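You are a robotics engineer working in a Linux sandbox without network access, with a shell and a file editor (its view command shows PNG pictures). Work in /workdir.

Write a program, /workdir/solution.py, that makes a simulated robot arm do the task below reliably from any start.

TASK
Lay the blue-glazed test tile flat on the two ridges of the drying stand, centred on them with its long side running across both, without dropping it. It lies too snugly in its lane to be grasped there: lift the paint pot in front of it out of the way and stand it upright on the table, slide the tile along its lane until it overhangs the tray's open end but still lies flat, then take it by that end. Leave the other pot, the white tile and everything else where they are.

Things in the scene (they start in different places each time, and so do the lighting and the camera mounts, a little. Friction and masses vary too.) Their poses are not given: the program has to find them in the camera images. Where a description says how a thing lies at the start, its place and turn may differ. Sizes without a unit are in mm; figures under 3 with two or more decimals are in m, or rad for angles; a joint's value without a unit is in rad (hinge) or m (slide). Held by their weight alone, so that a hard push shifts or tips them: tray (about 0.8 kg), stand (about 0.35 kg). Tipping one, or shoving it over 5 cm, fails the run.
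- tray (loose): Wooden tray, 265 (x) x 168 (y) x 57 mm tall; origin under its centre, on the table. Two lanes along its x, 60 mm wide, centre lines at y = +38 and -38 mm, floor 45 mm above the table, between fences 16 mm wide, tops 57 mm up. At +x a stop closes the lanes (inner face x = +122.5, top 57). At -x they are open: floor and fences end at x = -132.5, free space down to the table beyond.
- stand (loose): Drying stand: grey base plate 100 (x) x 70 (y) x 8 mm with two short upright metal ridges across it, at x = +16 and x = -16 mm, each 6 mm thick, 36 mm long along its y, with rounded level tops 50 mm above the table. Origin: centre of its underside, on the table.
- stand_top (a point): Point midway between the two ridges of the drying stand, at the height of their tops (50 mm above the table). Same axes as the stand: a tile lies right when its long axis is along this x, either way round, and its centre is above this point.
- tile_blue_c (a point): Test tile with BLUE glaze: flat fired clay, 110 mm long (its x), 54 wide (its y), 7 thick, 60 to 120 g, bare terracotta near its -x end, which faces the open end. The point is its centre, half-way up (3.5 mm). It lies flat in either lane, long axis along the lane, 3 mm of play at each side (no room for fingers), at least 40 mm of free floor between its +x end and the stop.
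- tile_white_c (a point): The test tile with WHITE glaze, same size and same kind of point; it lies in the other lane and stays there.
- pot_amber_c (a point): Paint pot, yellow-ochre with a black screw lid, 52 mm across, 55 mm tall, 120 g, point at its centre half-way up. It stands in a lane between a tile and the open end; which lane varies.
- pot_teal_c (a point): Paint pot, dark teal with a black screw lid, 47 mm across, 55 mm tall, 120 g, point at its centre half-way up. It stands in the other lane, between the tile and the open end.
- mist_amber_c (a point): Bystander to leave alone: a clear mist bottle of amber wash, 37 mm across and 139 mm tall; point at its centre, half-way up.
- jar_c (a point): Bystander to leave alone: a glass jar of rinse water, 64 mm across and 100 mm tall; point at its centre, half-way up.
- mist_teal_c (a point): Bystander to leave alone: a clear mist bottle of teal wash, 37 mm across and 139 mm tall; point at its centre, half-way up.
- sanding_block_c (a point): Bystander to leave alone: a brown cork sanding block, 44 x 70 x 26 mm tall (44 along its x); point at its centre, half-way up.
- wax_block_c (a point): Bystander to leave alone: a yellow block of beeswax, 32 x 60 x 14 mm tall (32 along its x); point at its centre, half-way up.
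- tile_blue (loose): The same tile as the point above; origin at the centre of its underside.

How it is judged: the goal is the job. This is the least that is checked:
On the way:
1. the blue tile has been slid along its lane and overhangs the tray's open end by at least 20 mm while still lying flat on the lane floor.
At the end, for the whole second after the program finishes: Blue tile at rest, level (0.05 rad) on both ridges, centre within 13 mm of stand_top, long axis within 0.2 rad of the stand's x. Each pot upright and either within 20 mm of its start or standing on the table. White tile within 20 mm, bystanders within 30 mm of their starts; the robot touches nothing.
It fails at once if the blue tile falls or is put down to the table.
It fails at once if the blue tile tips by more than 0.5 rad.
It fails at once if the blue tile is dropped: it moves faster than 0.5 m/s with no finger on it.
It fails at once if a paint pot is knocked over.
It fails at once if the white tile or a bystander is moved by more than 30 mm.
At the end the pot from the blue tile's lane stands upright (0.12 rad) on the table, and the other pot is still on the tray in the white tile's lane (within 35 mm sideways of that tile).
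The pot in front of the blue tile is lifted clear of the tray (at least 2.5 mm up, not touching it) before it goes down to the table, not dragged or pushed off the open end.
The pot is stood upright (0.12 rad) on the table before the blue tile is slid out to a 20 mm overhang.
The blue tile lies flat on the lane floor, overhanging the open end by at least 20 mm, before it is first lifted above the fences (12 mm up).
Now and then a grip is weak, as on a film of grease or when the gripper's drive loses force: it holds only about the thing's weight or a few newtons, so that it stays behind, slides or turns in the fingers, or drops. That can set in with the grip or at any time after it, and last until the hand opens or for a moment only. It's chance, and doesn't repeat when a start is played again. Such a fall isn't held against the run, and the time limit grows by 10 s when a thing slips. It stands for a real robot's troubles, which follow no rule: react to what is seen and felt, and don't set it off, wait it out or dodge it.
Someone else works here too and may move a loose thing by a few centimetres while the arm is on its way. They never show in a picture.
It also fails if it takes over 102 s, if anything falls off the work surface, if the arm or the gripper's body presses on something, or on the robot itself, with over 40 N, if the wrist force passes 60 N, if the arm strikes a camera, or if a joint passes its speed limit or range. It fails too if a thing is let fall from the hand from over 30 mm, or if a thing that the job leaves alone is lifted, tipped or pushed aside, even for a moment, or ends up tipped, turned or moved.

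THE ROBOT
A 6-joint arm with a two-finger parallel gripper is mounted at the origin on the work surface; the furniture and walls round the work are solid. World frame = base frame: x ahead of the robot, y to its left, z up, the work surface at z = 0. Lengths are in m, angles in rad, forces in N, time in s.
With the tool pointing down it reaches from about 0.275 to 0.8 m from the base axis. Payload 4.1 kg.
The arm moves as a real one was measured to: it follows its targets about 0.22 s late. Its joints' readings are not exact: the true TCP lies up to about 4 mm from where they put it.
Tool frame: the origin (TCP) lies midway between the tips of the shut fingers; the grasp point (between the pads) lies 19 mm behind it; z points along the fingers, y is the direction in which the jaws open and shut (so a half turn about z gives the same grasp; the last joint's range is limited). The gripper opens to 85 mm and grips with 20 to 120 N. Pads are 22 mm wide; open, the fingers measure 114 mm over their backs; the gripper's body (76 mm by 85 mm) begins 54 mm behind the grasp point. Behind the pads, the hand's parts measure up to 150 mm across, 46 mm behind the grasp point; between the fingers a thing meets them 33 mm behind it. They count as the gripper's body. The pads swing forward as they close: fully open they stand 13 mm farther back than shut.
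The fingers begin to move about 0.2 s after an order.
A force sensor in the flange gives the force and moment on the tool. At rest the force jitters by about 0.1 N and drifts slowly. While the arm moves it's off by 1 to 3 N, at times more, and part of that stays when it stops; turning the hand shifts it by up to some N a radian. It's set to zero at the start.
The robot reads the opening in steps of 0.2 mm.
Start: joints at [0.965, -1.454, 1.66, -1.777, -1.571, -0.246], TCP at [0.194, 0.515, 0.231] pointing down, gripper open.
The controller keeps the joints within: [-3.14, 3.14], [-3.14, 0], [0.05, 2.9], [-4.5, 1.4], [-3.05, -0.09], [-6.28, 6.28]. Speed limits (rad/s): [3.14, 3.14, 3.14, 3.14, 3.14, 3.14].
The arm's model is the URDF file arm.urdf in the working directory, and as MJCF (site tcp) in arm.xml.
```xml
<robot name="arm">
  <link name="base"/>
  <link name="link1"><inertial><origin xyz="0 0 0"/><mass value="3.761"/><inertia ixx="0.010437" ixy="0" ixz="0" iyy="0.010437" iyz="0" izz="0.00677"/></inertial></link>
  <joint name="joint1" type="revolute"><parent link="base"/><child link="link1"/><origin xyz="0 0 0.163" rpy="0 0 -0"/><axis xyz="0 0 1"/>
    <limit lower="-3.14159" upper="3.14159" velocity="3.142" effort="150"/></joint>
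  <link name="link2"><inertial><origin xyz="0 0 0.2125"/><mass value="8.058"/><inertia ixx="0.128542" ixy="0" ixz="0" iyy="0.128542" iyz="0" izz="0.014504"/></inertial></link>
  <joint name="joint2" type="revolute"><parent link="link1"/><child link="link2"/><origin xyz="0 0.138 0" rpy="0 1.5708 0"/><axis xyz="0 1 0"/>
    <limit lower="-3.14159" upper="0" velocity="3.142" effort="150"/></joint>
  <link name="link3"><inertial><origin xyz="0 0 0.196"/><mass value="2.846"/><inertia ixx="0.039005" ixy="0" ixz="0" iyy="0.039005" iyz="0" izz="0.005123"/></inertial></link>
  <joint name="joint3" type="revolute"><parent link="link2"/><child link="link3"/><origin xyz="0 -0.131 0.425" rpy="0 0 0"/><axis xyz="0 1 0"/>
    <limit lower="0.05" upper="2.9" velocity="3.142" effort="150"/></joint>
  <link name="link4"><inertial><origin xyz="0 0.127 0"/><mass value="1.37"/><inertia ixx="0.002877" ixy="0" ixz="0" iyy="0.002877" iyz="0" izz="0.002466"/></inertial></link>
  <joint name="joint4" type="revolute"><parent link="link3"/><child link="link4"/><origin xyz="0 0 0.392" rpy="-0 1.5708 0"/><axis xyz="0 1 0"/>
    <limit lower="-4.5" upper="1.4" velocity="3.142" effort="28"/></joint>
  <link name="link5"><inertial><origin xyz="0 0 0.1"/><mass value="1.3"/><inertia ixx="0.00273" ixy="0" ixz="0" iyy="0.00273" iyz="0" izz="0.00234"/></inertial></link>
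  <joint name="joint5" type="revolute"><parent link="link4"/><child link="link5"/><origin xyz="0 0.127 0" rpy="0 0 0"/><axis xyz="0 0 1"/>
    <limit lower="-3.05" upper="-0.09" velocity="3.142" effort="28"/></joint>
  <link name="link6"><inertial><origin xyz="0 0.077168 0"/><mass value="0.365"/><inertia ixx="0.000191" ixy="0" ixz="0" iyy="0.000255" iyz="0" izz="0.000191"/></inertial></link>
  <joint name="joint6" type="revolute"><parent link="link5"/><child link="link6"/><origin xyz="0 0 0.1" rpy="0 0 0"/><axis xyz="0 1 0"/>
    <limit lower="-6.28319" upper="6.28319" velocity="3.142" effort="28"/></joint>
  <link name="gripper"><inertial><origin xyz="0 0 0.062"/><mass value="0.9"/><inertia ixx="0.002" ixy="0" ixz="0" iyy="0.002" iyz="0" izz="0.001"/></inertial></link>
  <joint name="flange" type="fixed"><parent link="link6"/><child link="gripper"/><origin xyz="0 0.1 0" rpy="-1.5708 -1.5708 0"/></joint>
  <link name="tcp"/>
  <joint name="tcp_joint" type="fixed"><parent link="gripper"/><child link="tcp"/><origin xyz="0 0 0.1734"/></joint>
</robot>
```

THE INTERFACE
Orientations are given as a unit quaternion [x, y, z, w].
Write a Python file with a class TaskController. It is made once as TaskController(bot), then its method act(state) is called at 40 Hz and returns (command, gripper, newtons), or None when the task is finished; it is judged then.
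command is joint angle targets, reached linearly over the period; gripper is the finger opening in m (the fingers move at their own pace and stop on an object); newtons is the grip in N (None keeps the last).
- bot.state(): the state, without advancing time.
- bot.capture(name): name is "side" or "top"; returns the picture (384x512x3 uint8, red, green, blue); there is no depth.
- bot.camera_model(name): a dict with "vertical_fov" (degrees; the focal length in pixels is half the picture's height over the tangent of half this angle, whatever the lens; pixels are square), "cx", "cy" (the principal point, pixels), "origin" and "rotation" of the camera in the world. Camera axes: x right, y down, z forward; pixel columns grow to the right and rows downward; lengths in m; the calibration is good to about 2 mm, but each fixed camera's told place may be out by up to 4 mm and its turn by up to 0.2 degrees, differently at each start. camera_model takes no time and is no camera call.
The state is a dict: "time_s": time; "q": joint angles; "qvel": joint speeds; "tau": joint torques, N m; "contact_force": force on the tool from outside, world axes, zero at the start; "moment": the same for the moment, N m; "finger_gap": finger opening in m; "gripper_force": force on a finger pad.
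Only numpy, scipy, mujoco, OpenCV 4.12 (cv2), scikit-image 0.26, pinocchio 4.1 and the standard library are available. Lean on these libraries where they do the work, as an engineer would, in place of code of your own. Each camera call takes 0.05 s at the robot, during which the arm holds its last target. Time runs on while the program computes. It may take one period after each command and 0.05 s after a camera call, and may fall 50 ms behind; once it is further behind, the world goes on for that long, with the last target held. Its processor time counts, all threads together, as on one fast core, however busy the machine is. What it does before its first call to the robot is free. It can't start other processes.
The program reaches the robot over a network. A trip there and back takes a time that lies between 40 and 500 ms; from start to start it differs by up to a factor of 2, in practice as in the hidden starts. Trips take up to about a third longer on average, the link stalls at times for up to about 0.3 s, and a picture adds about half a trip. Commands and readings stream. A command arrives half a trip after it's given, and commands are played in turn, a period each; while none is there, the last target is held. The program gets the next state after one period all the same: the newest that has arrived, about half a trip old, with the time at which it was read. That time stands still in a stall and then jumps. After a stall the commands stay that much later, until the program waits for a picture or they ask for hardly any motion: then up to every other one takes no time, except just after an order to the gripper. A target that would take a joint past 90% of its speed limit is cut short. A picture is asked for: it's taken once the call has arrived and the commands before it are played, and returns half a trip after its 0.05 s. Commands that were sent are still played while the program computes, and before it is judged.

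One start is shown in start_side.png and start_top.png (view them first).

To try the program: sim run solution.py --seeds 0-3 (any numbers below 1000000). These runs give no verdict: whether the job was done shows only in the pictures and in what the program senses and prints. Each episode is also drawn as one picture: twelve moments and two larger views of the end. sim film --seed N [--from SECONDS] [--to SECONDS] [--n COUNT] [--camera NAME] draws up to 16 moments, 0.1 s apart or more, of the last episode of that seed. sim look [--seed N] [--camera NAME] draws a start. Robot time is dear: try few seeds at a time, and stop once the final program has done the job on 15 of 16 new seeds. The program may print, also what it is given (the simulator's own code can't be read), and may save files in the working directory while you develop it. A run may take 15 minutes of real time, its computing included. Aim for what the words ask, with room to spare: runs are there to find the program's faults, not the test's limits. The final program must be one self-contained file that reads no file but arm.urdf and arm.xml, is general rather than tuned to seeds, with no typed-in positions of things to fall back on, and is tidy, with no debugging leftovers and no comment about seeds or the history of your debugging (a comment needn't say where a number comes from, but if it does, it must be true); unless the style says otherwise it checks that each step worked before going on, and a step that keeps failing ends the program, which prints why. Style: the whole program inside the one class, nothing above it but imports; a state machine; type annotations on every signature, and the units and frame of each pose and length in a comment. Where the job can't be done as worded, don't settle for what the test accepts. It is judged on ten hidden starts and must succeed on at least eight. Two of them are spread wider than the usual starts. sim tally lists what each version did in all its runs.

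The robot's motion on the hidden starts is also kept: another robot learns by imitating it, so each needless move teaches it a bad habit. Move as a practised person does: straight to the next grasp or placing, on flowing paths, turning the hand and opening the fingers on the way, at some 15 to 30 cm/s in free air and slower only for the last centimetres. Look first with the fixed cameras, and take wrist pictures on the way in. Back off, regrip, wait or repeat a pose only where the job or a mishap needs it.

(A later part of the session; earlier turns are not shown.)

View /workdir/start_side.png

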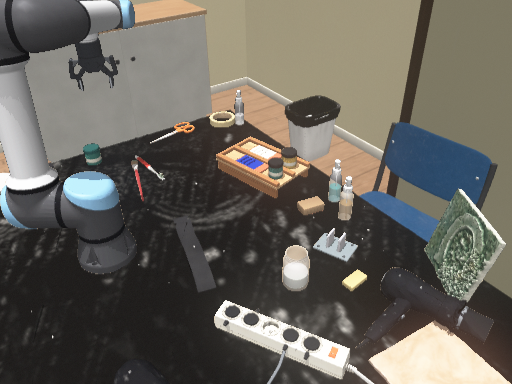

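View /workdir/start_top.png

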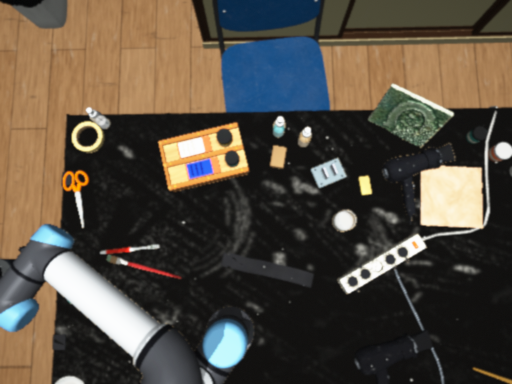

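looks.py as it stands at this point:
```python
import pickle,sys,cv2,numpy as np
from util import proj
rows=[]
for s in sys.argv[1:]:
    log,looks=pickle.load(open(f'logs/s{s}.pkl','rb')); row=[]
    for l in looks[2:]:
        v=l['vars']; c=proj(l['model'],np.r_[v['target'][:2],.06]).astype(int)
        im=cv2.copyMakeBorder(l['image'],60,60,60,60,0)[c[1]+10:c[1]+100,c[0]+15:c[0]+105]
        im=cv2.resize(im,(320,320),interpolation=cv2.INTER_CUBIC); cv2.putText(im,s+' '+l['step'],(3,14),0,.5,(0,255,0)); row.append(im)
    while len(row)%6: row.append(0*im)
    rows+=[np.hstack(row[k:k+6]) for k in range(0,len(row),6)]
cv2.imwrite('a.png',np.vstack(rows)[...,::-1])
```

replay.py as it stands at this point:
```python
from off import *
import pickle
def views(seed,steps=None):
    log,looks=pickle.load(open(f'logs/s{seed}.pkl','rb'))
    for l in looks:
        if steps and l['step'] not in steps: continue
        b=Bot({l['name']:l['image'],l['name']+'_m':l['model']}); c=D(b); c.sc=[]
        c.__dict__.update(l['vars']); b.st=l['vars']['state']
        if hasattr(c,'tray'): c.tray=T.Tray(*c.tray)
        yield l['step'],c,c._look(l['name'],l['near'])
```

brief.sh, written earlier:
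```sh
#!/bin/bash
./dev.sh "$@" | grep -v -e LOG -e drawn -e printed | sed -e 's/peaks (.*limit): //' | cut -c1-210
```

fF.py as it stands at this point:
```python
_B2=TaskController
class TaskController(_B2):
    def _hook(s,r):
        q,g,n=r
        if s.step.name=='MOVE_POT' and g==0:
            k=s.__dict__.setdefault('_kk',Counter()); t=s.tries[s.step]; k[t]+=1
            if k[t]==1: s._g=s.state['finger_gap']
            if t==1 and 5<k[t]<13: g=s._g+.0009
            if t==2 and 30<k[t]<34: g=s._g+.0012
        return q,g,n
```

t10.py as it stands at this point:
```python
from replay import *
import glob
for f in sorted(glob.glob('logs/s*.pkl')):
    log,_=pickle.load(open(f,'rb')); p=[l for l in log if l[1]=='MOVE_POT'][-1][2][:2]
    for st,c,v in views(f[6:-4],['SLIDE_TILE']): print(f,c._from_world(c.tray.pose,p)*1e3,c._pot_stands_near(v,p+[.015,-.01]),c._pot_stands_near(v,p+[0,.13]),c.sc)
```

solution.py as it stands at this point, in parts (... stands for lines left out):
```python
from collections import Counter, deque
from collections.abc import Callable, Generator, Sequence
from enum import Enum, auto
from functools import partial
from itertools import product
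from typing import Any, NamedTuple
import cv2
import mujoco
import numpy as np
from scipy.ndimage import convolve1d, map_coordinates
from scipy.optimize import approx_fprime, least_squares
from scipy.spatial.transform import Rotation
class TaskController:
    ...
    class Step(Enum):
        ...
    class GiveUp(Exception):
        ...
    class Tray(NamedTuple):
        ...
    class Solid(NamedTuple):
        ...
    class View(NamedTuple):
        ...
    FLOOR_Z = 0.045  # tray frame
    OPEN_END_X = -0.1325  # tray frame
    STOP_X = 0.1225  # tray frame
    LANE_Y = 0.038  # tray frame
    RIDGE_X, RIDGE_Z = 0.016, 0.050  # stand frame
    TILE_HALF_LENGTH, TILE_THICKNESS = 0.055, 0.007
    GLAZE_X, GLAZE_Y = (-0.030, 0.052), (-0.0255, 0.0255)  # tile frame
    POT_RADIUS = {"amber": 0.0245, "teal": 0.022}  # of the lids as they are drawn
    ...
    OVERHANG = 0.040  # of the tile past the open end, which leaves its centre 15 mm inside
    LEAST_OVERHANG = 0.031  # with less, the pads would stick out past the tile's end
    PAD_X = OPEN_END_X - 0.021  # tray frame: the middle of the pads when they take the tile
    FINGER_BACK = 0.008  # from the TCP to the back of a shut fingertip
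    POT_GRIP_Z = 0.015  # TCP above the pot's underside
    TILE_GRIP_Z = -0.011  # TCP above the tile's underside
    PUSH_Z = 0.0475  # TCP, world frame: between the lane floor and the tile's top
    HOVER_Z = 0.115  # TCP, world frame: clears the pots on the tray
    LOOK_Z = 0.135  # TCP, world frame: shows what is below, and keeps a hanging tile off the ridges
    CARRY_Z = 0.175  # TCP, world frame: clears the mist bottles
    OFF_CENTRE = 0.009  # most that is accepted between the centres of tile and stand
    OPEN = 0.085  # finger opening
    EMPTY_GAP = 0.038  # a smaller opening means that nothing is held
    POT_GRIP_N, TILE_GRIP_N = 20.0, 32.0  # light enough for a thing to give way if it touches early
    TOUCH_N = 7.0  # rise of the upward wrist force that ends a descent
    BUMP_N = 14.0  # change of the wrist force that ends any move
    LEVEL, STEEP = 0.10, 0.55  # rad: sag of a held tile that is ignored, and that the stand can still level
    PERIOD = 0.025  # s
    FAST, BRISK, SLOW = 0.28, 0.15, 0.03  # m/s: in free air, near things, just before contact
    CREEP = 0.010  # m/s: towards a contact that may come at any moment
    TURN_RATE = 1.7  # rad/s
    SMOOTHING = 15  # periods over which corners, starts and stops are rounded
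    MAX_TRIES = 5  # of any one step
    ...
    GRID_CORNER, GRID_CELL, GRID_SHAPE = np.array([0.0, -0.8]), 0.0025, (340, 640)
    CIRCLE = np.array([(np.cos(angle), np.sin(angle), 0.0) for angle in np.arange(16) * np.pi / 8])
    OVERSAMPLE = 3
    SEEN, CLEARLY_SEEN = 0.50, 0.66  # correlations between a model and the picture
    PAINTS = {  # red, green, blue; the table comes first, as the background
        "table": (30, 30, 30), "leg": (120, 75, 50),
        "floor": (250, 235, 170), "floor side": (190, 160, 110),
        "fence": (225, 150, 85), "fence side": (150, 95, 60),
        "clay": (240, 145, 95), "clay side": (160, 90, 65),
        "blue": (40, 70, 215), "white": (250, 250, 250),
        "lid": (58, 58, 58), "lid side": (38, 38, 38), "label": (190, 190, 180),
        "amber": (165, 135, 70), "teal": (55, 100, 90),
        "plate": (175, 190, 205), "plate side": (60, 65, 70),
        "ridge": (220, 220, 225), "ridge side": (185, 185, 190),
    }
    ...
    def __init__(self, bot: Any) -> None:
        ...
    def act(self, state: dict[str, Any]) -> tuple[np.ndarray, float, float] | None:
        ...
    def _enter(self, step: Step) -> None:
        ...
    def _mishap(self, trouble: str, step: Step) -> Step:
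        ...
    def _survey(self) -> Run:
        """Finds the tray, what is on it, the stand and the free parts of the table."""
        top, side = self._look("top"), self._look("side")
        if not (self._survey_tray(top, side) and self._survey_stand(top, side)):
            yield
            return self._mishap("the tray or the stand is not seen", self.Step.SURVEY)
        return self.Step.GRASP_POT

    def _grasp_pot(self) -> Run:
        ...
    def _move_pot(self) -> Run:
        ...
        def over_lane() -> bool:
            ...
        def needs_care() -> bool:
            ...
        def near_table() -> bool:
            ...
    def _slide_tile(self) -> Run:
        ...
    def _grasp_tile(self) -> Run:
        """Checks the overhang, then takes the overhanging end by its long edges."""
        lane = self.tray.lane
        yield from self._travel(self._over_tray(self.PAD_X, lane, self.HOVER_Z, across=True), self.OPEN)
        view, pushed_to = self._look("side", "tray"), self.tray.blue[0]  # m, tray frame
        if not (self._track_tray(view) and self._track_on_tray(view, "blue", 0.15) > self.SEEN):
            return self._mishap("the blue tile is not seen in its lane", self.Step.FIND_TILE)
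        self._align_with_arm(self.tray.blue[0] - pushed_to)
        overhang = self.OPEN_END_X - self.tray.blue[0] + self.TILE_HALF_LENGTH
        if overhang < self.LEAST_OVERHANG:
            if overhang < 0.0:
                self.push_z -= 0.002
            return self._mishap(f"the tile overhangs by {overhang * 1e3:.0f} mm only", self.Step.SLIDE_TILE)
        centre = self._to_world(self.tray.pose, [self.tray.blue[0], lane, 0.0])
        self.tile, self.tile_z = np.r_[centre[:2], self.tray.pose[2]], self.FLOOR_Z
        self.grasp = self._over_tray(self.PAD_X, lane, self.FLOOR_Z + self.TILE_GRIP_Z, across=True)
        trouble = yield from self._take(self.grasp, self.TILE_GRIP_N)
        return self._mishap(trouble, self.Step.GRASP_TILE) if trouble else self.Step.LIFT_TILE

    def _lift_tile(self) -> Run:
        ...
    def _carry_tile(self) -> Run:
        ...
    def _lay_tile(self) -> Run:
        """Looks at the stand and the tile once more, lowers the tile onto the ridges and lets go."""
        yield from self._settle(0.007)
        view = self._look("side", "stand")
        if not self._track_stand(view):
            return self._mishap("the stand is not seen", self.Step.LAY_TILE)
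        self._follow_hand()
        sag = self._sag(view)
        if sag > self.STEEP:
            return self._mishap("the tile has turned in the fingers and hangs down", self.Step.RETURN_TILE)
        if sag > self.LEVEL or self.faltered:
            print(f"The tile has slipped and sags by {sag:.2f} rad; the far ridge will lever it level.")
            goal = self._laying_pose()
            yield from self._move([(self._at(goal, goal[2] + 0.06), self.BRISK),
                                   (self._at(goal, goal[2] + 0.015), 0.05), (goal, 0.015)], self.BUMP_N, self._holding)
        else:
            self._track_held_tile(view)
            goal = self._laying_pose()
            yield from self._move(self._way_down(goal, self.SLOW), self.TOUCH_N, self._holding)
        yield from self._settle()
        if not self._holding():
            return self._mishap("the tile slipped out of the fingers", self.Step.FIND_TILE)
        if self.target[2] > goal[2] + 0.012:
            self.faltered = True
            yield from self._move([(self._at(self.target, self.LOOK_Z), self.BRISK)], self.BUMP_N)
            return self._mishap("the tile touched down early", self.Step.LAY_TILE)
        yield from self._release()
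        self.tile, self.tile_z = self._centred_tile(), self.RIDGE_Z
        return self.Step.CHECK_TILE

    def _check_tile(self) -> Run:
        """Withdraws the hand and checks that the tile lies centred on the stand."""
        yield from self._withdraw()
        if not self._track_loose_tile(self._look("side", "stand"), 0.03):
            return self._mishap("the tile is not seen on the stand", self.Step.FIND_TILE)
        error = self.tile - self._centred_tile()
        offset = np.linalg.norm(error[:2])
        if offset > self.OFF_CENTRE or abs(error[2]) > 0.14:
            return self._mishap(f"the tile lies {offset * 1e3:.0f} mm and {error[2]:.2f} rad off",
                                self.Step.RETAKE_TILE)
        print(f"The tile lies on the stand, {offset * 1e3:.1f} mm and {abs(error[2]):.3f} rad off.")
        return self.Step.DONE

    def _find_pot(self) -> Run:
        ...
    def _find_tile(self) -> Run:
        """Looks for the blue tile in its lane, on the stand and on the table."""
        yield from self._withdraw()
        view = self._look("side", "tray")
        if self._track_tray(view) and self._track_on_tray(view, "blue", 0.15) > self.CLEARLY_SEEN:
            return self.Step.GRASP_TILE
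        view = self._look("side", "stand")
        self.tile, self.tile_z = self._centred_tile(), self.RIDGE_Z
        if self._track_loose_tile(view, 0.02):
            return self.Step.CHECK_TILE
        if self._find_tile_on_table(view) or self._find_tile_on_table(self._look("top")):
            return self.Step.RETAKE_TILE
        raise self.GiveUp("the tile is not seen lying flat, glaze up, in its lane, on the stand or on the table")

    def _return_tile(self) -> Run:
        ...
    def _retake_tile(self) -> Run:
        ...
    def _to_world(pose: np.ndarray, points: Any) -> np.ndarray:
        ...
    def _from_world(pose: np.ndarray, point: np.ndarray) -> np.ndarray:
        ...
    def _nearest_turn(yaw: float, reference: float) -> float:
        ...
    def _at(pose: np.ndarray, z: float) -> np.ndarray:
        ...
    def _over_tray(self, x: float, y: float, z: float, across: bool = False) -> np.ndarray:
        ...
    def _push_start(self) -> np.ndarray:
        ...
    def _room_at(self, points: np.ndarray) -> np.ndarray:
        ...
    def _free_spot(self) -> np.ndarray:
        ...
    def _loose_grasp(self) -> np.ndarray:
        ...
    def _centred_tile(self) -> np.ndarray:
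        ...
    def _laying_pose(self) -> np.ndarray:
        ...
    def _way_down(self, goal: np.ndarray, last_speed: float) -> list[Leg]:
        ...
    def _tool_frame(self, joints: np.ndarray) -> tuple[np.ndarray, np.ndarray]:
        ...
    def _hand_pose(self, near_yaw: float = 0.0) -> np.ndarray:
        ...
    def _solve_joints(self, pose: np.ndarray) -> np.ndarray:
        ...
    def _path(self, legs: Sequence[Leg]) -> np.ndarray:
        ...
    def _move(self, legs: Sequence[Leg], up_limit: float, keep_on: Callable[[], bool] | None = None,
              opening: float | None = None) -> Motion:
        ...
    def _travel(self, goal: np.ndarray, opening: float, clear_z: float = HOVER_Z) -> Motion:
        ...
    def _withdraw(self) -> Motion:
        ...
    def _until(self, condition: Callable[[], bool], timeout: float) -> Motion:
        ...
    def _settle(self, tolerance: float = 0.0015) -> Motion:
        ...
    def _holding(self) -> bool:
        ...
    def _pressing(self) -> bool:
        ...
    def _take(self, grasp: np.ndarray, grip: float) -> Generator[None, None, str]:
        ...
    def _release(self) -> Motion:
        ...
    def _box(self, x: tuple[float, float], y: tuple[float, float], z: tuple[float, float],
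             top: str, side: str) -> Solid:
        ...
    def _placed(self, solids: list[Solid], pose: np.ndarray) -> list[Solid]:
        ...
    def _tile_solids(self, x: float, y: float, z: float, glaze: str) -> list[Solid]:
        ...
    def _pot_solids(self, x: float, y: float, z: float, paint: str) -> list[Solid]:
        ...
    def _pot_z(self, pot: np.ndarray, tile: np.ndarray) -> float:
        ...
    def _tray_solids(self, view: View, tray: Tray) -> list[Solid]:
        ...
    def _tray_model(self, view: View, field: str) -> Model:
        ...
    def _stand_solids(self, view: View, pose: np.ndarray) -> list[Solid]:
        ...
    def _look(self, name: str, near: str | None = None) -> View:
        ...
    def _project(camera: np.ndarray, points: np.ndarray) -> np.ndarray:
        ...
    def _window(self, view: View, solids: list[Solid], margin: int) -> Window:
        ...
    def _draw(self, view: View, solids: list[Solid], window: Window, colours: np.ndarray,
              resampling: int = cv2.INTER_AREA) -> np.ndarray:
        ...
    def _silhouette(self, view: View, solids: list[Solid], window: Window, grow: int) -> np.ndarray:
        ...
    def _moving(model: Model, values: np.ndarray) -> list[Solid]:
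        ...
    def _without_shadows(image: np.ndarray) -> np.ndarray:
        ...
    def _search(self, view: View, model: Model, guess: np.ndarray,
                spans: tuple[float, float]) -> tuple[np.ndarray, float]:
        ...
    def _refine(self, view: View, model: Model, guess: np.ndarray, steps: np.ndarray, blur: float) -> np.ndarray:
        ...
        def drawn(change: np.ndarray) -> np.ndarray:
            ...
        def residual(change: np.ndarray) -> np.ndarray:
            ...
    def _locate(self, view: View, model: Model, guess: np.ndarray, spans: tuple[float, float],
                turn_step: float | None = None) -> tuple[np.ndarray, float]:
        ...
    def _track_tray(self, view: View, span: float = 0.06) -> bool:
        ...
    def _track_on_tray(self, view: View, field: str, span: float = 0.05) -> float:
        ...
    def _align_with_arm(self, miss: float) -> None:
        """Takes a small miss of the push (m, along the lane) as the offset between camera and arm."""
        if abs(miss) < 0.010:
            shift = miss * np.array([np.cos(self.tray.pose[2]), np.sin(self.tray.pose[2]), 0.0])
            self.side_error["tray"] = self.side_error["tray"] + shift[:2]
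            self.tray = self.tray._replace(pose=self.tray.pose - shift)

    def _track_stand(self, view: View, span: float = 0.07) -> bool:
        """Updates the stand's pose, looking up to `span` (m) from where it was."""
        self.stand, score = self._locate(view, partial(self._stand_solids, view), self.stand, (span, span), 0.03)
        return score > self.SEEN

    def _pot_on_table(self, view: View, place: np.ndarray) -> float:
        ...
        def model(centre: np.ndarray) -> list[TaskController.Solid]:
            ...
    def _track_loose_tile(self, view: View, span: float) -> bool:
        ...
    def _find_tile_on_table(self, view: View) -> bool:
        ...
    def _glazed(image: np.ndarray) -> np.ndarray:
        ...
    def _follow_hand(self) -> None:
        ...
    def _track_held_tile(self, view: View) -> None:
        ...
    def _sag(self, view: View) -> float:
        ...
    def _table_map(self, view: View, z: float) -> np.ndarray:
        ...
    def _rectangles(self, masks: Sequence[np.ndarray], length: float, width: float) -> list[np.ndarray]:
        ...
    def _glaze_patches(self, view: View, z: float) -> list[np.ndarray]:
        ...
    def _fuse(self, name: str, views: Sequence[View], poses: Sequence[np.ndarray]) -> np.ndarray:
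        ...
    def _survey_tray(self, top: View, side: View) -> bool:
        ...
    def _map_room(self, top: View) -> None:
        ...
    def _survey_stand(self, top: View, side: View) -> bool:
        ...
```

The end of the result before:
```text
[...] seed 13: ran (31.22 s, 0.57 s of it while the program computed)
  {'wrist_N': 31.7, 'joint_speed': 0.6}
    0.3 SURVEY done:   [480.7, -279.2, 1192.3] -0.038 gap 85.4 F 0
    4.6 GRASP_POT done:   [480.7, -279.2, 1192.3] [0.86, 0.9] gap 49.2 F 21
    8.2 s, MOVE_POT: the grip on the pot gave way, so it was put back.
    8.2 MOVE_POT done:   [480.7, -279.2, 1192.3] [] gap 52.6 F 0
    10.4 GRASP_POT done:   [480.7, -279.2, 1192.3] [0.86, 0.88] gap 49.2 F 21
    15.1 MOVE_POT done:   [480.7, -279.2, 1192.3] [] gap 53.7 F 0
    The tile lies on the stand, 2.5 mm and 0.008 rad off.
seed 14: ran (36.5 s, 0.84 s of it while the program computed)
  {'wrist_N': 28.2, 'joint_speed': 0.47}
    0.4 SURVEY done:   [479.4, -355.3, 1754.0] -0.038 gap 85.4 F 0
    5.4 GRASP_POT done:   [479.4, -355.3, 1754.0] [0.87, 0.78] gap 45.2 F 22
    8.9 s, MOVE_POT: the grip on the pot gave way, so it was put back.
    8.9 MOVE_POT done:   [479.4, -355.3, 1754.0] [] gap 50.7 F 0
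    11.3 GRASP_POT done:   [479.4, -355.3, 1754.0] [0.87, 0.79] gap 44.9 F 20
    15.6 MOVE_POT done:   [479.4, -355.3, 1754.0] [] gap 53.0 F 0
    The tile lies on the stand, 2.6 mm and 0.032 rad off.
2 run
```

```bash
cd /workdir; sed -i 's/if t==1 and 5<k\[t\]<13.*/pass/; s/if t==2 and 30<k\[t\]<34: g=s._g+.0012/if t==1 and 30<k[t]<36: g=s._g+.002/' fF.py; ./brief.sh 13 fF.py | sed 's/stand \[[^]]*\]/ /' ; python looks.py 13; cat solution.py | sed -n 1,140p; awk 'length>120' solution.py | wc -l; wc -l solution.py
```

View /workdir/a.png

```text
seed 13: ran (29.41 s, 0.76 s of it while the program computed)
  {'wrist_N': 4.44, 'joint_speed': 0.59}
    0.3 SURVEY done: tray [560.9, 264.9, 1428.3] blue [5.1, -37.3] pot [-90.1, -34.4]   -0.038 gap 85.4 F 0
    4.6 GRASP_POT done: tray [561.2, 265.1, 1428.6] blue [5.1, -37.3] pot [-89.0, -35.4]   [0.86, 0.9] gap 49.2 F 20
    6.5 s, MOVE_POT: the pot slipped out of the fingers.
    6.5 MOVE_POT done: tray [561.2, 265.1, 1428.6] blue [5.1, -37.3] pot [-89.0, -35.4]   [] gap 0.0 F 0
    7.7 FIND_POT done: tray [561.2, 265.8, 1427.1] blue [5.1, -37.3] pot [1.1, -6.0]   [0.64, 0.36, 0.45, 0.52, 0.5, 0.42, 0.35, 0.59, 0.73, 0.26] gap 85.0 F 0
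    10.3 GRASP_POT done: tray [561.2, 265.8, 1427.1] blue [5.1, -37.3] pot [0.2, -7.5]   [0.84, 0.79] gap 49.0 F 20
    13.1 MOVE_POT done: tray [561.2, 265.8, 1427.1] blue [5.1, -37.3] pot 0.0   [] gap 56.0 F 0
    17.3 SLIDE_TILE done: tray [560.9, 266.5, 1428.0] blue [-117.5, -38.0] pot 0.0   [0.85, 0.94, 0.85] gap -0.0 F 0
    20.8 GRASP_TILE done: tray [561.2, 265.5, 1429.5] blue [-116.5, -36.3] pot 0.0   [0.84, 0.88] gap 53.0 F 37
    21.9 LIFT_TILE done: tray [561.2, 265.5, 1429.5] blue [-116.5, -36.3] pot 0.0   ['sag 0.00'] gap 53.0 F 36
    24.5 CARRY_TILE done: tray [561.2, 265.5, 1429.5] blue [-116.5, -36.3] pot 0.0   [] gap 53.0 F 36
    26.9 LAY_TILE done: tray [561.2, 265.5, 1429.5] blue [-116.5, -36.3] pot 0.0   [0.69, 'sag 0.00'] gap 56.7 F 0
    The tile lies on the stand, 2.0 mm and 0.007 rad off.
    28.1 CHECK_TILE done: tray [561.2, 265.5, 1429.5] blue [-116.5, -36.3] pot 0.0   [0.88] gap 85.0 F 0
1 run
from collections import Counter, deque
from collections.abc import Callable, Generator, Sequence
from enum import Enum, auto
from functools import partial
from itertools import product
from typing import Any, NamedTuple

import cv2
import mujoco
import numpy as np
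from scipy.ndimage import convolve1d, map_coordinates
from scipy.optimize import approx_fprime, least_squares
from scipy.spatial.transform import Rotation


class TaskController:
    """Moves the pot aside, slides the blue tile out of its lane and lays it on the drying stand.

    Things are found by fitting drawn 3-D models to the pictures: with both cameras at the start,
    then with the side camera, which the arm does not block, before each grasp, push and placing.

    Lengths are in m, angles in rad, forces in N, times in s. Kinds of pose:
      hand pose    [x, y, z, yaw], world frame: the TCP, pointing down, its jaws opening along yaw
      planar pose  [x, y, yaw], world frame: the origin and the x axis of a thing
    """

    class Step(Enum):
        """States of the machine. Each is run by the method of its name, which returns the next."""
        SURVEY = auto()
        GRASP_POT = auto()
        MOVE_POT = auto()
        SLIDE_TILE = auto()
        GRASP_TILE = auto()
        LIFT_TILE = auto()
        CARRY_TILE = auto()
        LAY_TILE = auto()
        CHECK_TILE = auto()
        FIND_POT = auto()  # this and the next three are reached only after a mishap
        FIND_TILE = auto()
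        RETURN_TILE = auto()
        RETAKE_TILE = auto()
        DONE = auto()

    class GiveUp(Exception):
        """The job cannot be carried on; the message says why."""

    class Tray(NamedTuple):
        """The tray and what is on it. A thing that has left the tray is None."""
        pose: np.ndarray  # planar pose
        lane: float  # m, tray frame: y of the blue tile's lane
        blue: np.ndarray | None  # m, tray frame: [x, y] of the blue tile's centre
        white: np.ndarray  # m, tray frame: the same for the white tile
        pot: np.ndarray | None  # m, tray frame: the same for the pot in the blue tile's lane
        other_pot: np.ndarray  # m, tray frame: the same for the pot in the white tile's lane
        paints: tuple[str, str] = ("amber", "teal")  # of pot and other_pot

    class Solid(NamedTuple):
        """A convex prism, with the paint of its top and of its sides."""
        corners: np.ndarray  # m: bottom ring, then top ring, both anticlockwise seen from above
        top: str
        side: str

    class View(NamedTuple):
        """A picture and what is needed to compare a model with it."""
        image: np.ndarray
        eye: np.ndarray  # m, world frame: where the camera is
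        camera: np.ndarray  # 3x4 projection from the world frame (m) to pixels
        clear: np.ndarray  # mask of the pixels that cannot be the robot's hand

    Model = Callable[[np.ndarray], list[Solid]]  # parameters -> solids (world frame), far to near
    Window = tuple[slice, slice]  # rows and columns of a picture
    Leg = tuple[np.ndarray, float]  # hand pose to pass through, speed on the way there (m/s)
    Run = Generator[None, None, Step]  # a step: yields once a period
    Motion = Generator[None, None, bool]  # part of a step: yields once a period, returns success

    # Sizes of the things, m.
    FLOOR_Z = 0.045  # tray frame
    OPEN_END_X = -0.1325  # tray frame
    STOP_X = 0.1225  # tray frame
    LANE_Y = 0.038  # tray frame
    RIDGE_X, RIDGE_Z = 0.016, 0.050  # stand frame
    TILE_HALF_LENGTH, TILE_THICKNESS = 0.055, 0.007
    GLAZE_X, GLAZE_Y = (-0.030, 0.052), (-0.0255, 0.0255)  # tile frame
    POT_RADIUS = {"amber": 0.0245, "teal": 0.022}  # of the lids as they are drawn

    # Distances of the job, m.
    OVERHANG = 0.040  # of the tile past the open end, which leaves its centre 15 mm inside
    LEAST_OVERHANG = 0.031  # with less, the pads would stick out past the tile's end
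    PAD_X = OPEN_END_X - 0.021  # tray frame: the middle of the pads when they take the tile
    FINGER_BACK = 0.008  # from the TCP to the back of a shut fingertip
    POT_GRIP_Z = 0.015  # TCP above the pot's underside
    TILE_GRIP_Z = -0.011  # TCP above the tile's underside
    PUSH_Z = 0.0475  # TCP, world frame: between the lane floor and the tile's top
    HOVER_Z = 0.115  # TCP, world frame: clears the pots on the tray
    LOOK_Z = 0.135  # TCP, world frame: shows what is below, and keeps a hanging tile off the ridges
    CARRY_Z = 0.175  # TCP, world frame: clears the mist bottles
    OFF_CENTRE = 0.009  # most that is accepted between the centres of tile and stand
    OPEN = 0.085  # finger opening
    EMPTY_GAP = 0.038  # a smaller opening means that nothing is held

    POT_GRIP_N, TILE_GRIP_N = 20.0, 32.0  # light enough for a thing to give way if it touches early
    TOUCH_N = 7.0  # rise of the upward wrist force that ends a descent
    BUMP_N = 14.0  # change of the wrist force that ends any move
    LEVEL, STEEP = 0.10, 0.55  # rad: sag of a held tile that is ignored, and that the stand can still level

    PERIOD = 0.025  # s
    FAST, BRISK, SLOW = 0.28, 0.15, 0.03  # m/s: in free air, near things, just before contact
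    CREEP = 0.010  # m/s: towards a contact that may come at any moment
    TURN_RATE = 1.7  # rad/s
    SMOOTHING = 15  # periods over which corners, starts and stops are rounded
    MAX_TRIES = 5  # of any one step

    # The table grid, world frame: rows along x, columns along y, from a corner (m) in cells (m).
    GRID_CORNER, GRID_CELL, GRID_SHAPE = np.array([0.0, -0.8]), 0.0025, (340, 640)
    CIRCLE = np.array([(np.cos(angle), np.sin(angle), 0.0) for angle in np.arange(16) * np.pi / 8])
    OVERSAMPLE = 3
    SEEN, CLEARLY_SEEN = 0.50, 0.66  # correlations between a model and the picture
    PAINTS = {  # red, green, blue; the table comes first, as the background
        "table": (30, 30, 30), "leg": (120, 75, 50),
        "floor": (250, 235, 170), "floor side": (190, 160, 110),
        "fence": (225, 150, 85), "fence side": (150, 95, 60),
        "clay": (240, 145, 95), "clay side": (160, 90, 65),
        "blue": (40, 70, 215), "white": (250, 250, 250),
        "lid": (58, 58, 58), "lid side": (38, 38, 38), "label": (190, 190, 180),
        "amber": (165, 135, 70), "teal": (55, 100, 90),
        "plate": (175, 190, 205), "plate side": (60, 65, 70),
        "ridge": (220, 220, 225), "ridge side": (185, 185, 190),
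    }

    # What is known of the scene; the steps fill it in.
    tray: Tray
    stand: np.ndarray  # planar pose
    pot_place: np.ndarray  # m, world frame: [x, y] where the pot came down on the table
    room: np.ndarray  # m: distance from each cell of the table grid to the nearest clutter
    tile: np.ndarray  # planar pose of the blue tile, lying or held level
    tile_z: float  # m, world frame: the height of its underside
    grasp: np.ndarray  # hand pose that holds the tile in that pose

    def __init__(self, bot: Any) -> None:
        cv2.setNumThreads(1)
0
1022 solution.py
```

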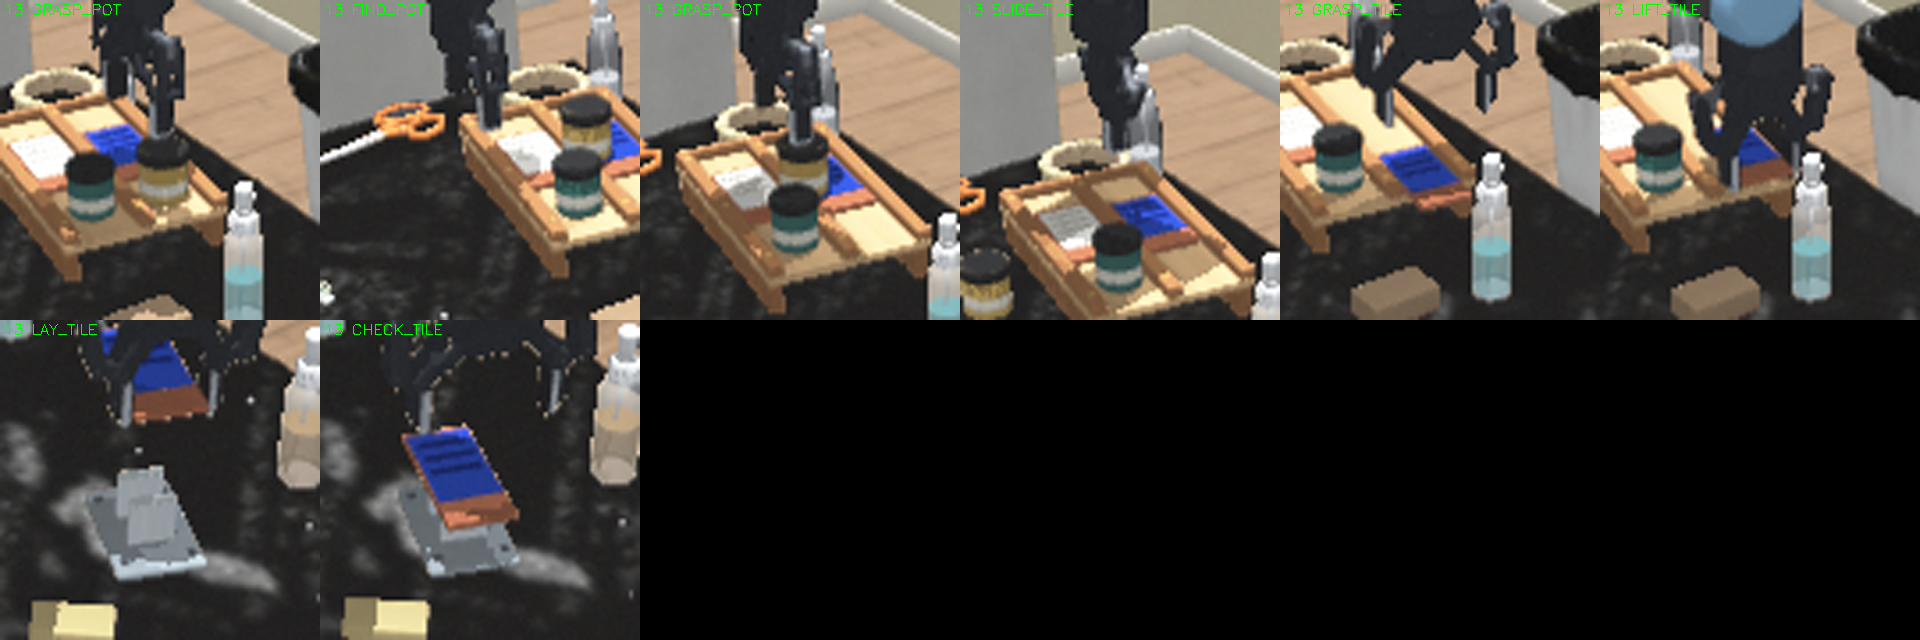

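```bash
cd /workdir; python - <<'E'
s=open('solution.py').read()
def rep(a,b,n=1):
    global s
    assert s.count(a)==n,(a,s.count(a))
    s=s.replace(a,b)
rep('"""The tray and what is on it. A thing that has left the tray is None."""','"""The tray and what is on it."""')
rep("blue: np.ndarray | None  #","blue: np.ndarray  #")
rep("the same for the pot in the blue tile's lane\n","the same for the pot in the blue tile's lane, until it has left\n")
rep("bottom ring, then top ring, both anticlockwise seen from above","bottom ring, then top ring")
rep('''            return self._mishap("the tray or the stand is not seen", self.Step.SURVEY)
''','''            return self._mishap("the tray or the stand is not seen", self.Step.SURVEY)
        self._note_tile_in_lane()
''')
rep('''        centre = self._to_world(self.tray.pose, [self.tray.blue[0], lane, 0.0])
        self.tile, self.tile_z = np.r_[centre[:2], self.tray.pose[2]], self.FLOOR_Z
''','''        self._note_tile_in_lane()
''')
rep('''    def _track_stand(self''','''    def _note_tile_in_lane(self) -> None:
        """Sets the blue tile's pose from its place along the lane; the fences hold it straight."""
        centre = self._to_world(self.tray.pose, [self.tray.blue[0], self.tray.lane, 0.0])
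        self.tile, self.tile_z = np.r_[centre[:2], self.tray.pose[2]], self.FLOOR_Z

    def _recheck_stand(self, view: View, in_front: list[Solid]) -> bool:
        """Updates the stand's pose if it has clearly moved; in the arm's shadow the fit is rough."""
        pose, score = self._locate(view, lambda pose: self._stand_solids(view, pose) + in_front,
                                   self.stand, (0.07, 0.07), 0.03)
        if np.linalg.norm((pose - self.stand)[:2]) > 0.005 or abs(pose[2] - self.stand[2]) > 0.08:
            self.stand = pose
        return score > self.SEEN

    def _track_stand(self''')
rep("def _track_stand(self, view: View, span: float = 0.07)","def _track_stand(self, view: View, span: float)")
rep("if not self._track_stand(view):","if not self._recheck_stand(view, []):")
rep('''        error = self.tile - self._centred_tile()
''','''        self._recheck_stand(view, self._placed(self._tile_solids(0.0, 0.0, self.tile_z, "blue"), self.tile))
        error = self.tile - self._centred_tile()
''')
rep('''        if not self._track_loose_tile(self._look("side", "stand"), 0.03):''','''        view = self._look("side", "stand")
        if not self._track_loose_tile(view, 0.03):''')
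open('solution.py','w').write(s)
E
cat > t12.py <<'E'
from replay import *
import glob
class D2(D):
    def _locate(s,v,m,g,*a):
        r=super()._locate(v,m,g,*a); s.d=(r[0]-g)*1e3; return r
for f in sorted(glob.glob('logs/s*.pkl')):
    for st,c,v in views(f[6:-4],['CHECK_TILE']):
        c.__class__=D2
        if c._track_loose_tile(v,.03): c._recheck_stand(v,c._placed(c._tile_solids(0,0,.05,'blue'),c.tile)); print(f,c.d,c.sc)
E
python t12.py; mkdir logs2; mv logs/* logs2; ./brief.sh 100-107 | sed 's/gap.*//'
```

```text
logs/s0.pkl [  1.2   0.2 -16. ] [0.89, 0.85]
logs/s1.pkl [-0.4 -0.7  4.6] [0.83, 0.91]
logs/s11.pkl [  0.3   0.2 -14.3] [0.84, 0.89]
logs/s12.pkl [-0.  -0.7  0.2] [0.86, 0.92]
logs/s12.pkl [-0.2 -0.1 -4.1] [0.85, 0.91]
logs/s13.pkl [-0.9  1.2 36.6] [0.88, 0.8]
logs/s14.pkl [  0.7  -0.3 -14.9] [0.86, 0.9]
logs/s2.pkl [ 0.3 -0.7  3.6] [0.86, 0.89]
logs/s3.pkl [-1.1 -0.7 10. ] [0.84, 0.88]
logs/s4.pkl [-0.  -0.   0.3] [0.85, 0.93]
logs/s5.pkl [-0.1 -1.  -3.6] [0.84, 0.89]
logs/s6.pkl [-0.3 -0.4 -7. ] [0.86, 0.87]
logs/s7.pkl [ -4.3  -1.6 218.9] [0.84, 0.76]
logs/s9.pkl [-0.5 -0.4 23. ] [0.87, 0.91]
seed 100: ran (31.45 s, 0.68 s of it while the program computed)
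  {'wrist_N': 16.47, 'joint_speed': 0.6}
    0.3 SURVEY done: tray [570.9, 221.4, 1297.4] blue [6.1, -37.9] pot [-92.3, -32.9] stand [546.1, -263.9, 1905.9] -0.038 
    4.9 GRASP_POT done: tray [571.0, 221.4, 1296.7] blue [6.1, -37.9] pot [-85.0, -34.4] stand [546.1, -263.9, 1905.9] [0.77, 0.78] 
    7.9 MOVE_POT done: tray [571.0, 221.4, 1296.7] blue [6.1, -37.9] pot 0.0 stand [546.1, -263.9, 1905.9] [] 
    12.2 SLIDE_TILE done: tray [570.8, 221.0, 1293.7] blue [-117.5, -38.0] pot 0.0 stand [546.1, -263.9, 1905.9] [0.79, 0.87, 0.74] 
    15.6 GRASP_TILE done: tray [570.8, 220.8, 1293.8] blue [-117.3, -36.8] pot 0.0 stand [546.1, -263.9, 1905.9] [0.77, 0.91] 
    19.7 s, LIFT_TILE: the grip gave way (sag 0.00 rad), so the tile was put back.
    19.7 LIFT_TILE done: tray [570.8, 220.8, 1293.8] blue [-117.3, -36.8] pot 0.0 stand [546.1, -263.9, 1905.9] ['sag 0.00'] 
    21.1 FIND_TILE done: tray [570.5, 221.0, 1292.9] blue [-117.1, -34.9] pot 0.0 stand [546.1, -263.9, 1905.9] [0.76, 0.91] 
    23.4 GRASP_TILE done: tray [570.5, 221.0, 1292.9] blue [-117.1, -34.6] pot 0.0 stand [546.1, -263.9, 1905.9] [0.77, 0.93] 
    24.3 LIFT_TILE done: tray [570.5, 221.0, 1292.9] blue [-117.1, -34.6] pot 0.0 stand [546.1, -263.9, 1905.9] ['sag 0.00'] 
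    26.7 CARRY_TILE done: tray [570.5, 221.0, 1292.9] blue [-117.1, -34.6] pot 0.0 stand [546.1, -263.9, 1905.9] [] 
    29.0 LAY_TILE done: tray [570.5, 221.0, 1292.9] blue [-117.1, -34.6] pot 0.0 stand [546.1, -263.9, 1905.9] [0.84, 'sag 0.00'] 
    The tile lies on the stand, 2.8 mm and 0.002 rad off.
    30.0 CHECK_TILE done: tray [570.5, 221.0, 1292.9] blue [-117.1, -34.6] pot 0.0 stand [546.1, -263.9, 1905.9] [0.87, 0.86] 
seed 101: ran (23.87 s, 0.65 s of it while the program computed)
  {'wrist_N': 3.82, 'joint_speed': 0.46}
    0.5 SURVEY done: tray [480.6, 193.7, 1626.7] blue [10.9, -37.5] pot [-86.3, -35.6] stand [399.5, -172.4, 1463.9] -0.038 
    5.1 GRASP_POT done: tray [480.6, 193.6, 1626.5] blue [10.9, -37.5] pot [-84.8, -36.4] stand [399.5, -172.4, 1463.9] [0.89, 0.84] 
    7.8 MOVE_POT done: tray [480.6, 193.6, 1626.5] blue [10.9, -37.5] pot 0.0 stand [399.5, -172.4, 1463.9] [] 
    12.2 SLIDE_TILE done: tray [480.6, 193.6, 1626.5] blue [-117.5, -38.0] pot 0.0 stand [399.5, -172.4, 1463.9] [0.89, 0.9, 0.72] 
    15.7 GRASP_TILE done: tray [480.9, 190.9, 1629.8] blue [-114.4, -36.8] pot 0.0 stand [399.5, -172.4, 1463.9] [0.87, 0.9] 
    16.8 LIFT_TILE done: tray [480.9, 190.9, 1629.8] blue [-114.4, -36.8] pot 0.0 stand [399.5, -172.4, 1463.9] ['sag 0.03'] 
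    18.8 CARRY_TILE done: tray [480.9, 190.9, 1629.8] blue [-114.4, -36.8] pot 0.0 stand [399.5, -172.4, 1463.9] [] 
    21.3 LAY_TILE done: tray [480.9, 190.9, 1629.8] blue [-114.4, -36.8] pot 0.0 stand [399.5, -172.4, 1463.9] [0.83, 'sag 0.00'] 
    The tile lies on the stand, 1.2 mm and 0.002 rad off.
    22.4 CHECK_TILE done: tray [480.9, 190.9, 1629.8] blue [-114.4, -36.8] pot 0.0 stand [399.5, -172.4, 1463.9] [0.83, 0.9] 
seed 102: ran (23.97 s, 0.77 s of it while the program computed)
  {'wrist_N': 4.72, 'joint_speed': 0.61}
    0.4 SURVEY done: tray [476.1, 232.2, 1449.2] blue [16.9, -38.2] pot [-82.9, -38.2] stand [471.1, -302.2, 1619.7] -0.038 
    4.8 GRASP_POT done: tray [476.1, 232.2, 1449.6] blue [16.9, -38.2] pot [-82.7, -37.7] stand [471.1, -302.2, 1619.7] [0.87, 0.86] 
    7.7 MOVE_POT done: tray [476.1, 232.2, 1449.6] blue [16.9, -38.2] pot 0.0 stand [471.1, -302.2, 1619.7] [] 
    11.7 SLIDE_TILE done: tray [475.9, 232.3, 1450.6] blue [-117.5, -38.0] pot 0.0 stand [471.1, -302.2, 1619.7] [0.85, 0.86, 0.65] 
    15.5 GRASP_TILE done: tray [475.4, 228.8, 1451.8] blue [-113.6, -36.7] pot 0.0 stand [471.1, -302.2, 1619.7] [0.84, 0.9] 
    16.5 LIFT_TILE done: tray [475.4, 228.8, 1451.8] blue [-113.6, -36.7] pot 0.0 stand [471.1, -302.2, 1619.7] ['sag 0.03'] 
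    19.0 CARRY_TILE done: tray [475.4, 228.8, 1451.8] blue [-113.6, -36.7] pot 0.0 stand [471.1, -302.2, 1619.7] [] 
    21.5 LAY_TILE done: tray [475.4, 228.8, 1451.8] blue [-113.6, -36.7] pot 0.0 stand [471.1, -302.2, 1619.7] [0.78, 'sag 0.03'] 
    The tile lies on the stand, 1.8 mm and 0.012 rad off.
    22.6 CHECK_TILE done: tray [475.4, 228.8, 1451.8] blue [-113.6, -36.7] pot 0.0 stand [471.1, -302.2, 1619.7] [0.85, 0.82] 
seed 103: ran (34.83 s, 1.03 s of it while the program computed)
  {'wrist_N': 4.03, 'joint_speed': 0.47}
    0.4 SURVEY done: tray [479.8, 88.6, 1790.4] blue [12.0, -37.2] pot [-90.0, -37.7] stand [526.6, -336.4, 1711.9] -0.038 
    5.3 GRASP_POT done: tray [479.8, 88.6, 1790.5] blue [12.0, -37.2] pot [-89.4, -38.6] stand [526.6, -336.4, 1711.9] [0.89, 0.89] 
    8.1 MOVE_POT done: tray [479.8, 88.6, 1790.5] blue [12.0, -37.2] pot 0.0 stand [526.6, -336.4, 1711.9] [] 
    12.4 SLIDE_TILE done: tray [479.8, 88.5, 1791.3] blue [-117.5, -38.0] pot 0.0 stand [526.6, -336.4, 1711.9] [0.88, 0.89, 0.79] 
    14.1 s, GRASP_TILE: the tile overhangs by 29 mm only.
    14.1 GRASP_TILE done: tray [479.9, 89.1, 1796.7] blue [-106.7, -36.5] pot 0.0 stand [526.6, -336.4, 1711.9] [0.85, 0.86] 
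    17.1 SLIDE_TILE done: tray [479.9, 89.1, 1797.2] blue [-117.5, -38.0] pot 0.0 stand [526.6, -336.4, 1711.9] [0.88, 0.9] 
    19.1 s, GRASP_TILE: the tile overhangs by 30 mm only.
    19.1 GRASP_TILE done: tray [480.1, 89.7, 1798.7] blue [-107.1, -36.0] pot 0.0 stand [526.6, -336.4, 1711.9] [0.85, 0.86] 
    22.1 SLIDE_TILE done: tray [480.0, 89.7, 1799.0] blue [-117.5, -38.0] pot 0.0 stand [526.6, -336.4, 1711.9] [0.88, 0.89] 
    23.9 s, GRASP_TILE: the tile overhangs by 29 mm only.
    23.9 GRASP_TILE done: tray [480.0, 89.7, 1798.3] blue [-107.0, -36.0] pot 0.0 stand [526.6, -336.4, 1711.9] [0.85, 0.85] 
    26.9 SLIDE_TILE done: tray [479.9, 89.7, 1798.3] blue [-117.5, -38.0] pot 0.0 stand [526.6, -336.4, 1711.9] [0.88, 0.89] 
    28.6 s, GRASP_TILE: the tile overhangs by 29 mm only.
    28.6 GRASP_TILE done: tray [479.9, 89.7, 1798.3] blue [-106.9, -36.2] pot 0.0 stand [526.6, -336.4, 1711.9] [0.85, 0.85] 
    31.6 SLIDE_TILE done: tray [479.9, 89.7, 1798.2] blue [-117.5, -38.0] pot 0.0 stand [526.6, -336.4, 1711.9] [0.88, 0.9] 
    33.4 s, GRASP_TILE: the tile overhangs by 30 mm only.
    33.4 GRASP_TILE done: tray [479.9, 89.7, 1798.3] blue [-107.2, -36.4] pot 0.0 stand [526.6, -336.4, 1711.9] [0.85, 0.85] 
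    Gave up in SLIDE_TILE: 5 tries were not enough; in the last, the tile overhangs by 30 mm only.
seed 104: ran (22.52 s, 0.59 s of it while the program computed)
  {'wrist_N': 3.86, 'joint_speed': 0.62}
    0.3 SURVEY done: tray [540.0, 118.3, 1348.6] blue [14.6, 37.9] pot [-88.1, 39.3] stand [468.1, -255.9, 1506.2] 0.038 
    4.7 GRASP_POT done: tray [539.9, 118.9, 1349.8] blue [14.6, 37.9] pot [-86.3, 38.1] stand [468.1, -255.9, 1506.2] [0.78, 0.87] 
    7.3 MOVE_POT done: tray [539.9, 118.9, 1349.8] blue [14.6, 37.9] pot 0.0 stand [468.1, -255.9, 1506.2] [] 
    11.6 SLIDE_TILE done: tray [539.9, 118.9, 1349.7] blue [-117.5, 38.0] pot 0.0 stand [468.1, -255.9, 1506.2] [0.9, 0.92, 0.9] 
    14.9 GRASP_TILE done: tray [540.0, 119.3, 1349.6] blue [-117.9, 38.0] pot 0.0 stand [468.1, -255.9, 1506.2] [0.68, 0.91] 
    15.8 LIFT_TILE done: tray [540.0, 119.3, 1349.6] blue [-117.9, 38.0] pot 0.0 stand [468.1, -255.9, 1506.2] ['sag 0.00'] 
    17.8 CARRY_TILE done: tray [540.0, 119.3, 1349.6] blue [-117.9, 38.0] pot 0.0 stand [468.1, -255.9, 1506.2] [] 
    20.1 LAY_TILE done: tray [540.0, 119.3, 1349.6] blue [-117.9, 38.0] pot 0.0 stand [468.1, -255.9, 1506.2] [0.87, 'sag 0.00'] 
    The tile lies on the stand, 1.5 mm and 0.059 rad off.
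    21.1 CHECK_TILE done: tray [540.0, 119.3, 1349.6] blue [-117.9, 38.0] pot 0.0 stand [468.1, -255.9, 1506.2] [0.8, 0.93] 
seed 105: ran (24.36 s, 0.71 s of it while the program computed)
  {'wrist_N': 4.15, 'joint_speed': 0.6}
    0.5 SURVEY done: tray [586.8, 259.2, 1572.8] blue [12.9, 38.7] pot [-89.4, 40.9] stand [554.7, -243.9, 1601.8] 0.038 
    4.9 GRASP_POT done: tray [586.7, 259.2, 1581.5] blue [12.9, 38.7] pot [-86.8, 39.9] stand [554.7, -243.9, 1601.8] [0.76, 0.88] 
    7.6 MOVE_POT done: tray [586.7, 259.2, 1581.5] blue [12.9, 38.7] pot 0.0 stand [554.7, -243.9, 1601.8] [] 
    11.9 SLIDE_TILE done: tray [586.8, 259.6, 1576.3] blue [-117.5, 38.0] pot 0.0 stand [554.7, -243.9, 1601.8] [0.82, 0.89, 0.84] 
    15.5 GRASP_TILE done: tray [586.9, 257.0, 1576.3] blue [-114.8, 40.3] pot 0.0 stand [554.7, -243.9, 1601.8] [0.73, 0.87] 
    16.6 LIFT_TILE done: tray [586.9, 257.0, 1576.3] blue [-114.8, 40.3] pot 0.0 stand [554.7, -243.9, 1601.8] ['sag 0.03'] 
    19.0 CARRY_TILE done: tray [586.9, 257.0, 1576.3] blue [-114.8, 40.3] pot 0.0 stand [554.7, -243.9, 1601.8] [] 
    21.6 LAY_TILE done: tray [586.9, 257.0, 1576.3] blue [-114.8, 40.3] pot 0.0 stand [554.7, -243.9, 1601.8] [0.88, 'sag 0.03'] 
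    The tile lies on the stand, 3.1 mm and 0.005 rad off.
    22.9 CHECK_TILE done: tray [586.9, 257.0, 1576.3] blue [-114.8, 40.3] pot 0.0 stand [554.7, -243.9, 1601.8] [0.87, 0.9] 
seed 106: ran (23.69 s, 0.72 s of it while the program computed)
  {'wrist_N': 5.65, 'joint_speed': 0.44}
    0.4 SURVEY done: tray [441.6, 111.4, 1555.5] blue [8.9, 38.1] pot [-85.2, 38.3] stand [443.1, -396.7, 1324.7] 0.038 
    5.0 GRASP_POT done: tray [442.1, 112.5, 1555.4] blue [8.9, 38.1] pot [-84.5, 38.3] stand [443.1, -396.7, 1324.7] [0.72, 0.85] 
    7.7 MOVE_POT done: tray [442.1, 112.5, 1555.4] blue [8.9, 38.1] pot 0.0 stand [443.1, -396.7, 1324.7] [] 
    11.8 SLIDE_TILE done: tray [442.1, 112.5, 1555.4] blue [-117.5, 38.0] pot 0.0 stand [443.1, -396.7, 1324.7] [0.85, 0.93, 0.85] 
    15.3 GRASP_TILE done: tray [442.4, 111.2, 1556.3] blue [-115.9, 37.6] pot 0.0 stand [443.1, -396.7, 1324.7] [0.63, 0.3, 0.39, 0.49, 0.6, 0.52, 0.47, 0.93] 
    16.3 LIFT_TILE done: tray [442.4, 111.2, 1556.3] blue [-115.9, 37.6] pot 0.0 stand [443.1, -396.7, 1324.7] ['sag 0.06'] 
    18.8 CARRY_TILE done: tray [442.4, 111.2, 1556.3] blue [-115.9, 37.6] pot 0.0 stand [443.1, -396.7, 1324.7] [] 
    21.3 LAY_TILE done: tray [442.4, 111.2, 1556.3] blue [-115.9, 37.6] pot 0.0 stand [443.1, -396.7, 1324.7] [0.91, 'sag 0.00'] 
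    The tile lies on the stand, 2.3 mm and 0.023 rad off.
    22.3 CHECK_TILE done: tray [442.4, 111.2, 1556.3] blue [-115.9, 37.6] pot 0.0 stand [443.1, -396.7, 1324.7] [0.84, 0.94] 
seed 107: ran (23.93 s, 0.59 s of it while the program computed)
  {'wrist_N': 2.73, 'joint_speed': 0.47}
    0.4 SURVEY done: tray [537.9, 126.1, 1717.6] blue [5.3, -37.8] pot [-89.0, -32.9] stand [515.2, -278.5, 1965.2] -0.038 
    5.2 GRASP_POT done: tray [537.9, 125.7, 1721.6] blue [5.3, -37.8] pot [-87.9, -35.2] stand [515.2, -278.5, 1965.2] [0.92, 0.85] 
    8.3 MOVE_POT done: tray [537.9, 125.7, 1721.6] blue [5.3, -37.8] pot 0.0 stand [515.2, -278.5, 1965.2] [] 
    12.4 SLIDE_TILE done: tray [537.7, 125.5, 1719.6] blue [-117.5, -38.0] pot 0.0 stand [515.2, -278.5, 1965.2] [0.91, 0.94, 0.87] 
    15.9 GRASP_TILE done: tray [537.9, 124.2, 1721.9] blue [-116.1, -39.0] pot 0.0 stand [515.2, -278.5, 1965.2] [0.91, 0.93] 
    16.8 LIFT_TILE done: tray [537.9, 124.2, 1721.9] blue [-116.1, -39.0] pot 0.0 stand [515.2, -278.5, 1965.2] ['sag 0.06'] 
    18.9 CARRY_TILE done: tray [537.9, 124.2, 1721.9] blue [-116.1, -39.0] pot 0.0 stand [515.2, -278.5, 1965.2] [] 
    21.4 LAY_TILE done: tray [537.9, 124.2, 1721.9] blue [-116.1, -39.0] pot 0.0 stand [515.2, -278.5, 1965.2] [0.8, 'sag 0.00'] 
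    The tile lies on the stand, 3.5 mm and 0.017 rad off.
    22.5 CHECK_TILE done: tray [537.9, 124.2, 1721.9] blue [-116.1, -39.0] pot 0.0 stand [515.2, -278.5, 1965.2] [0.87, 0.85] 
8 run
```

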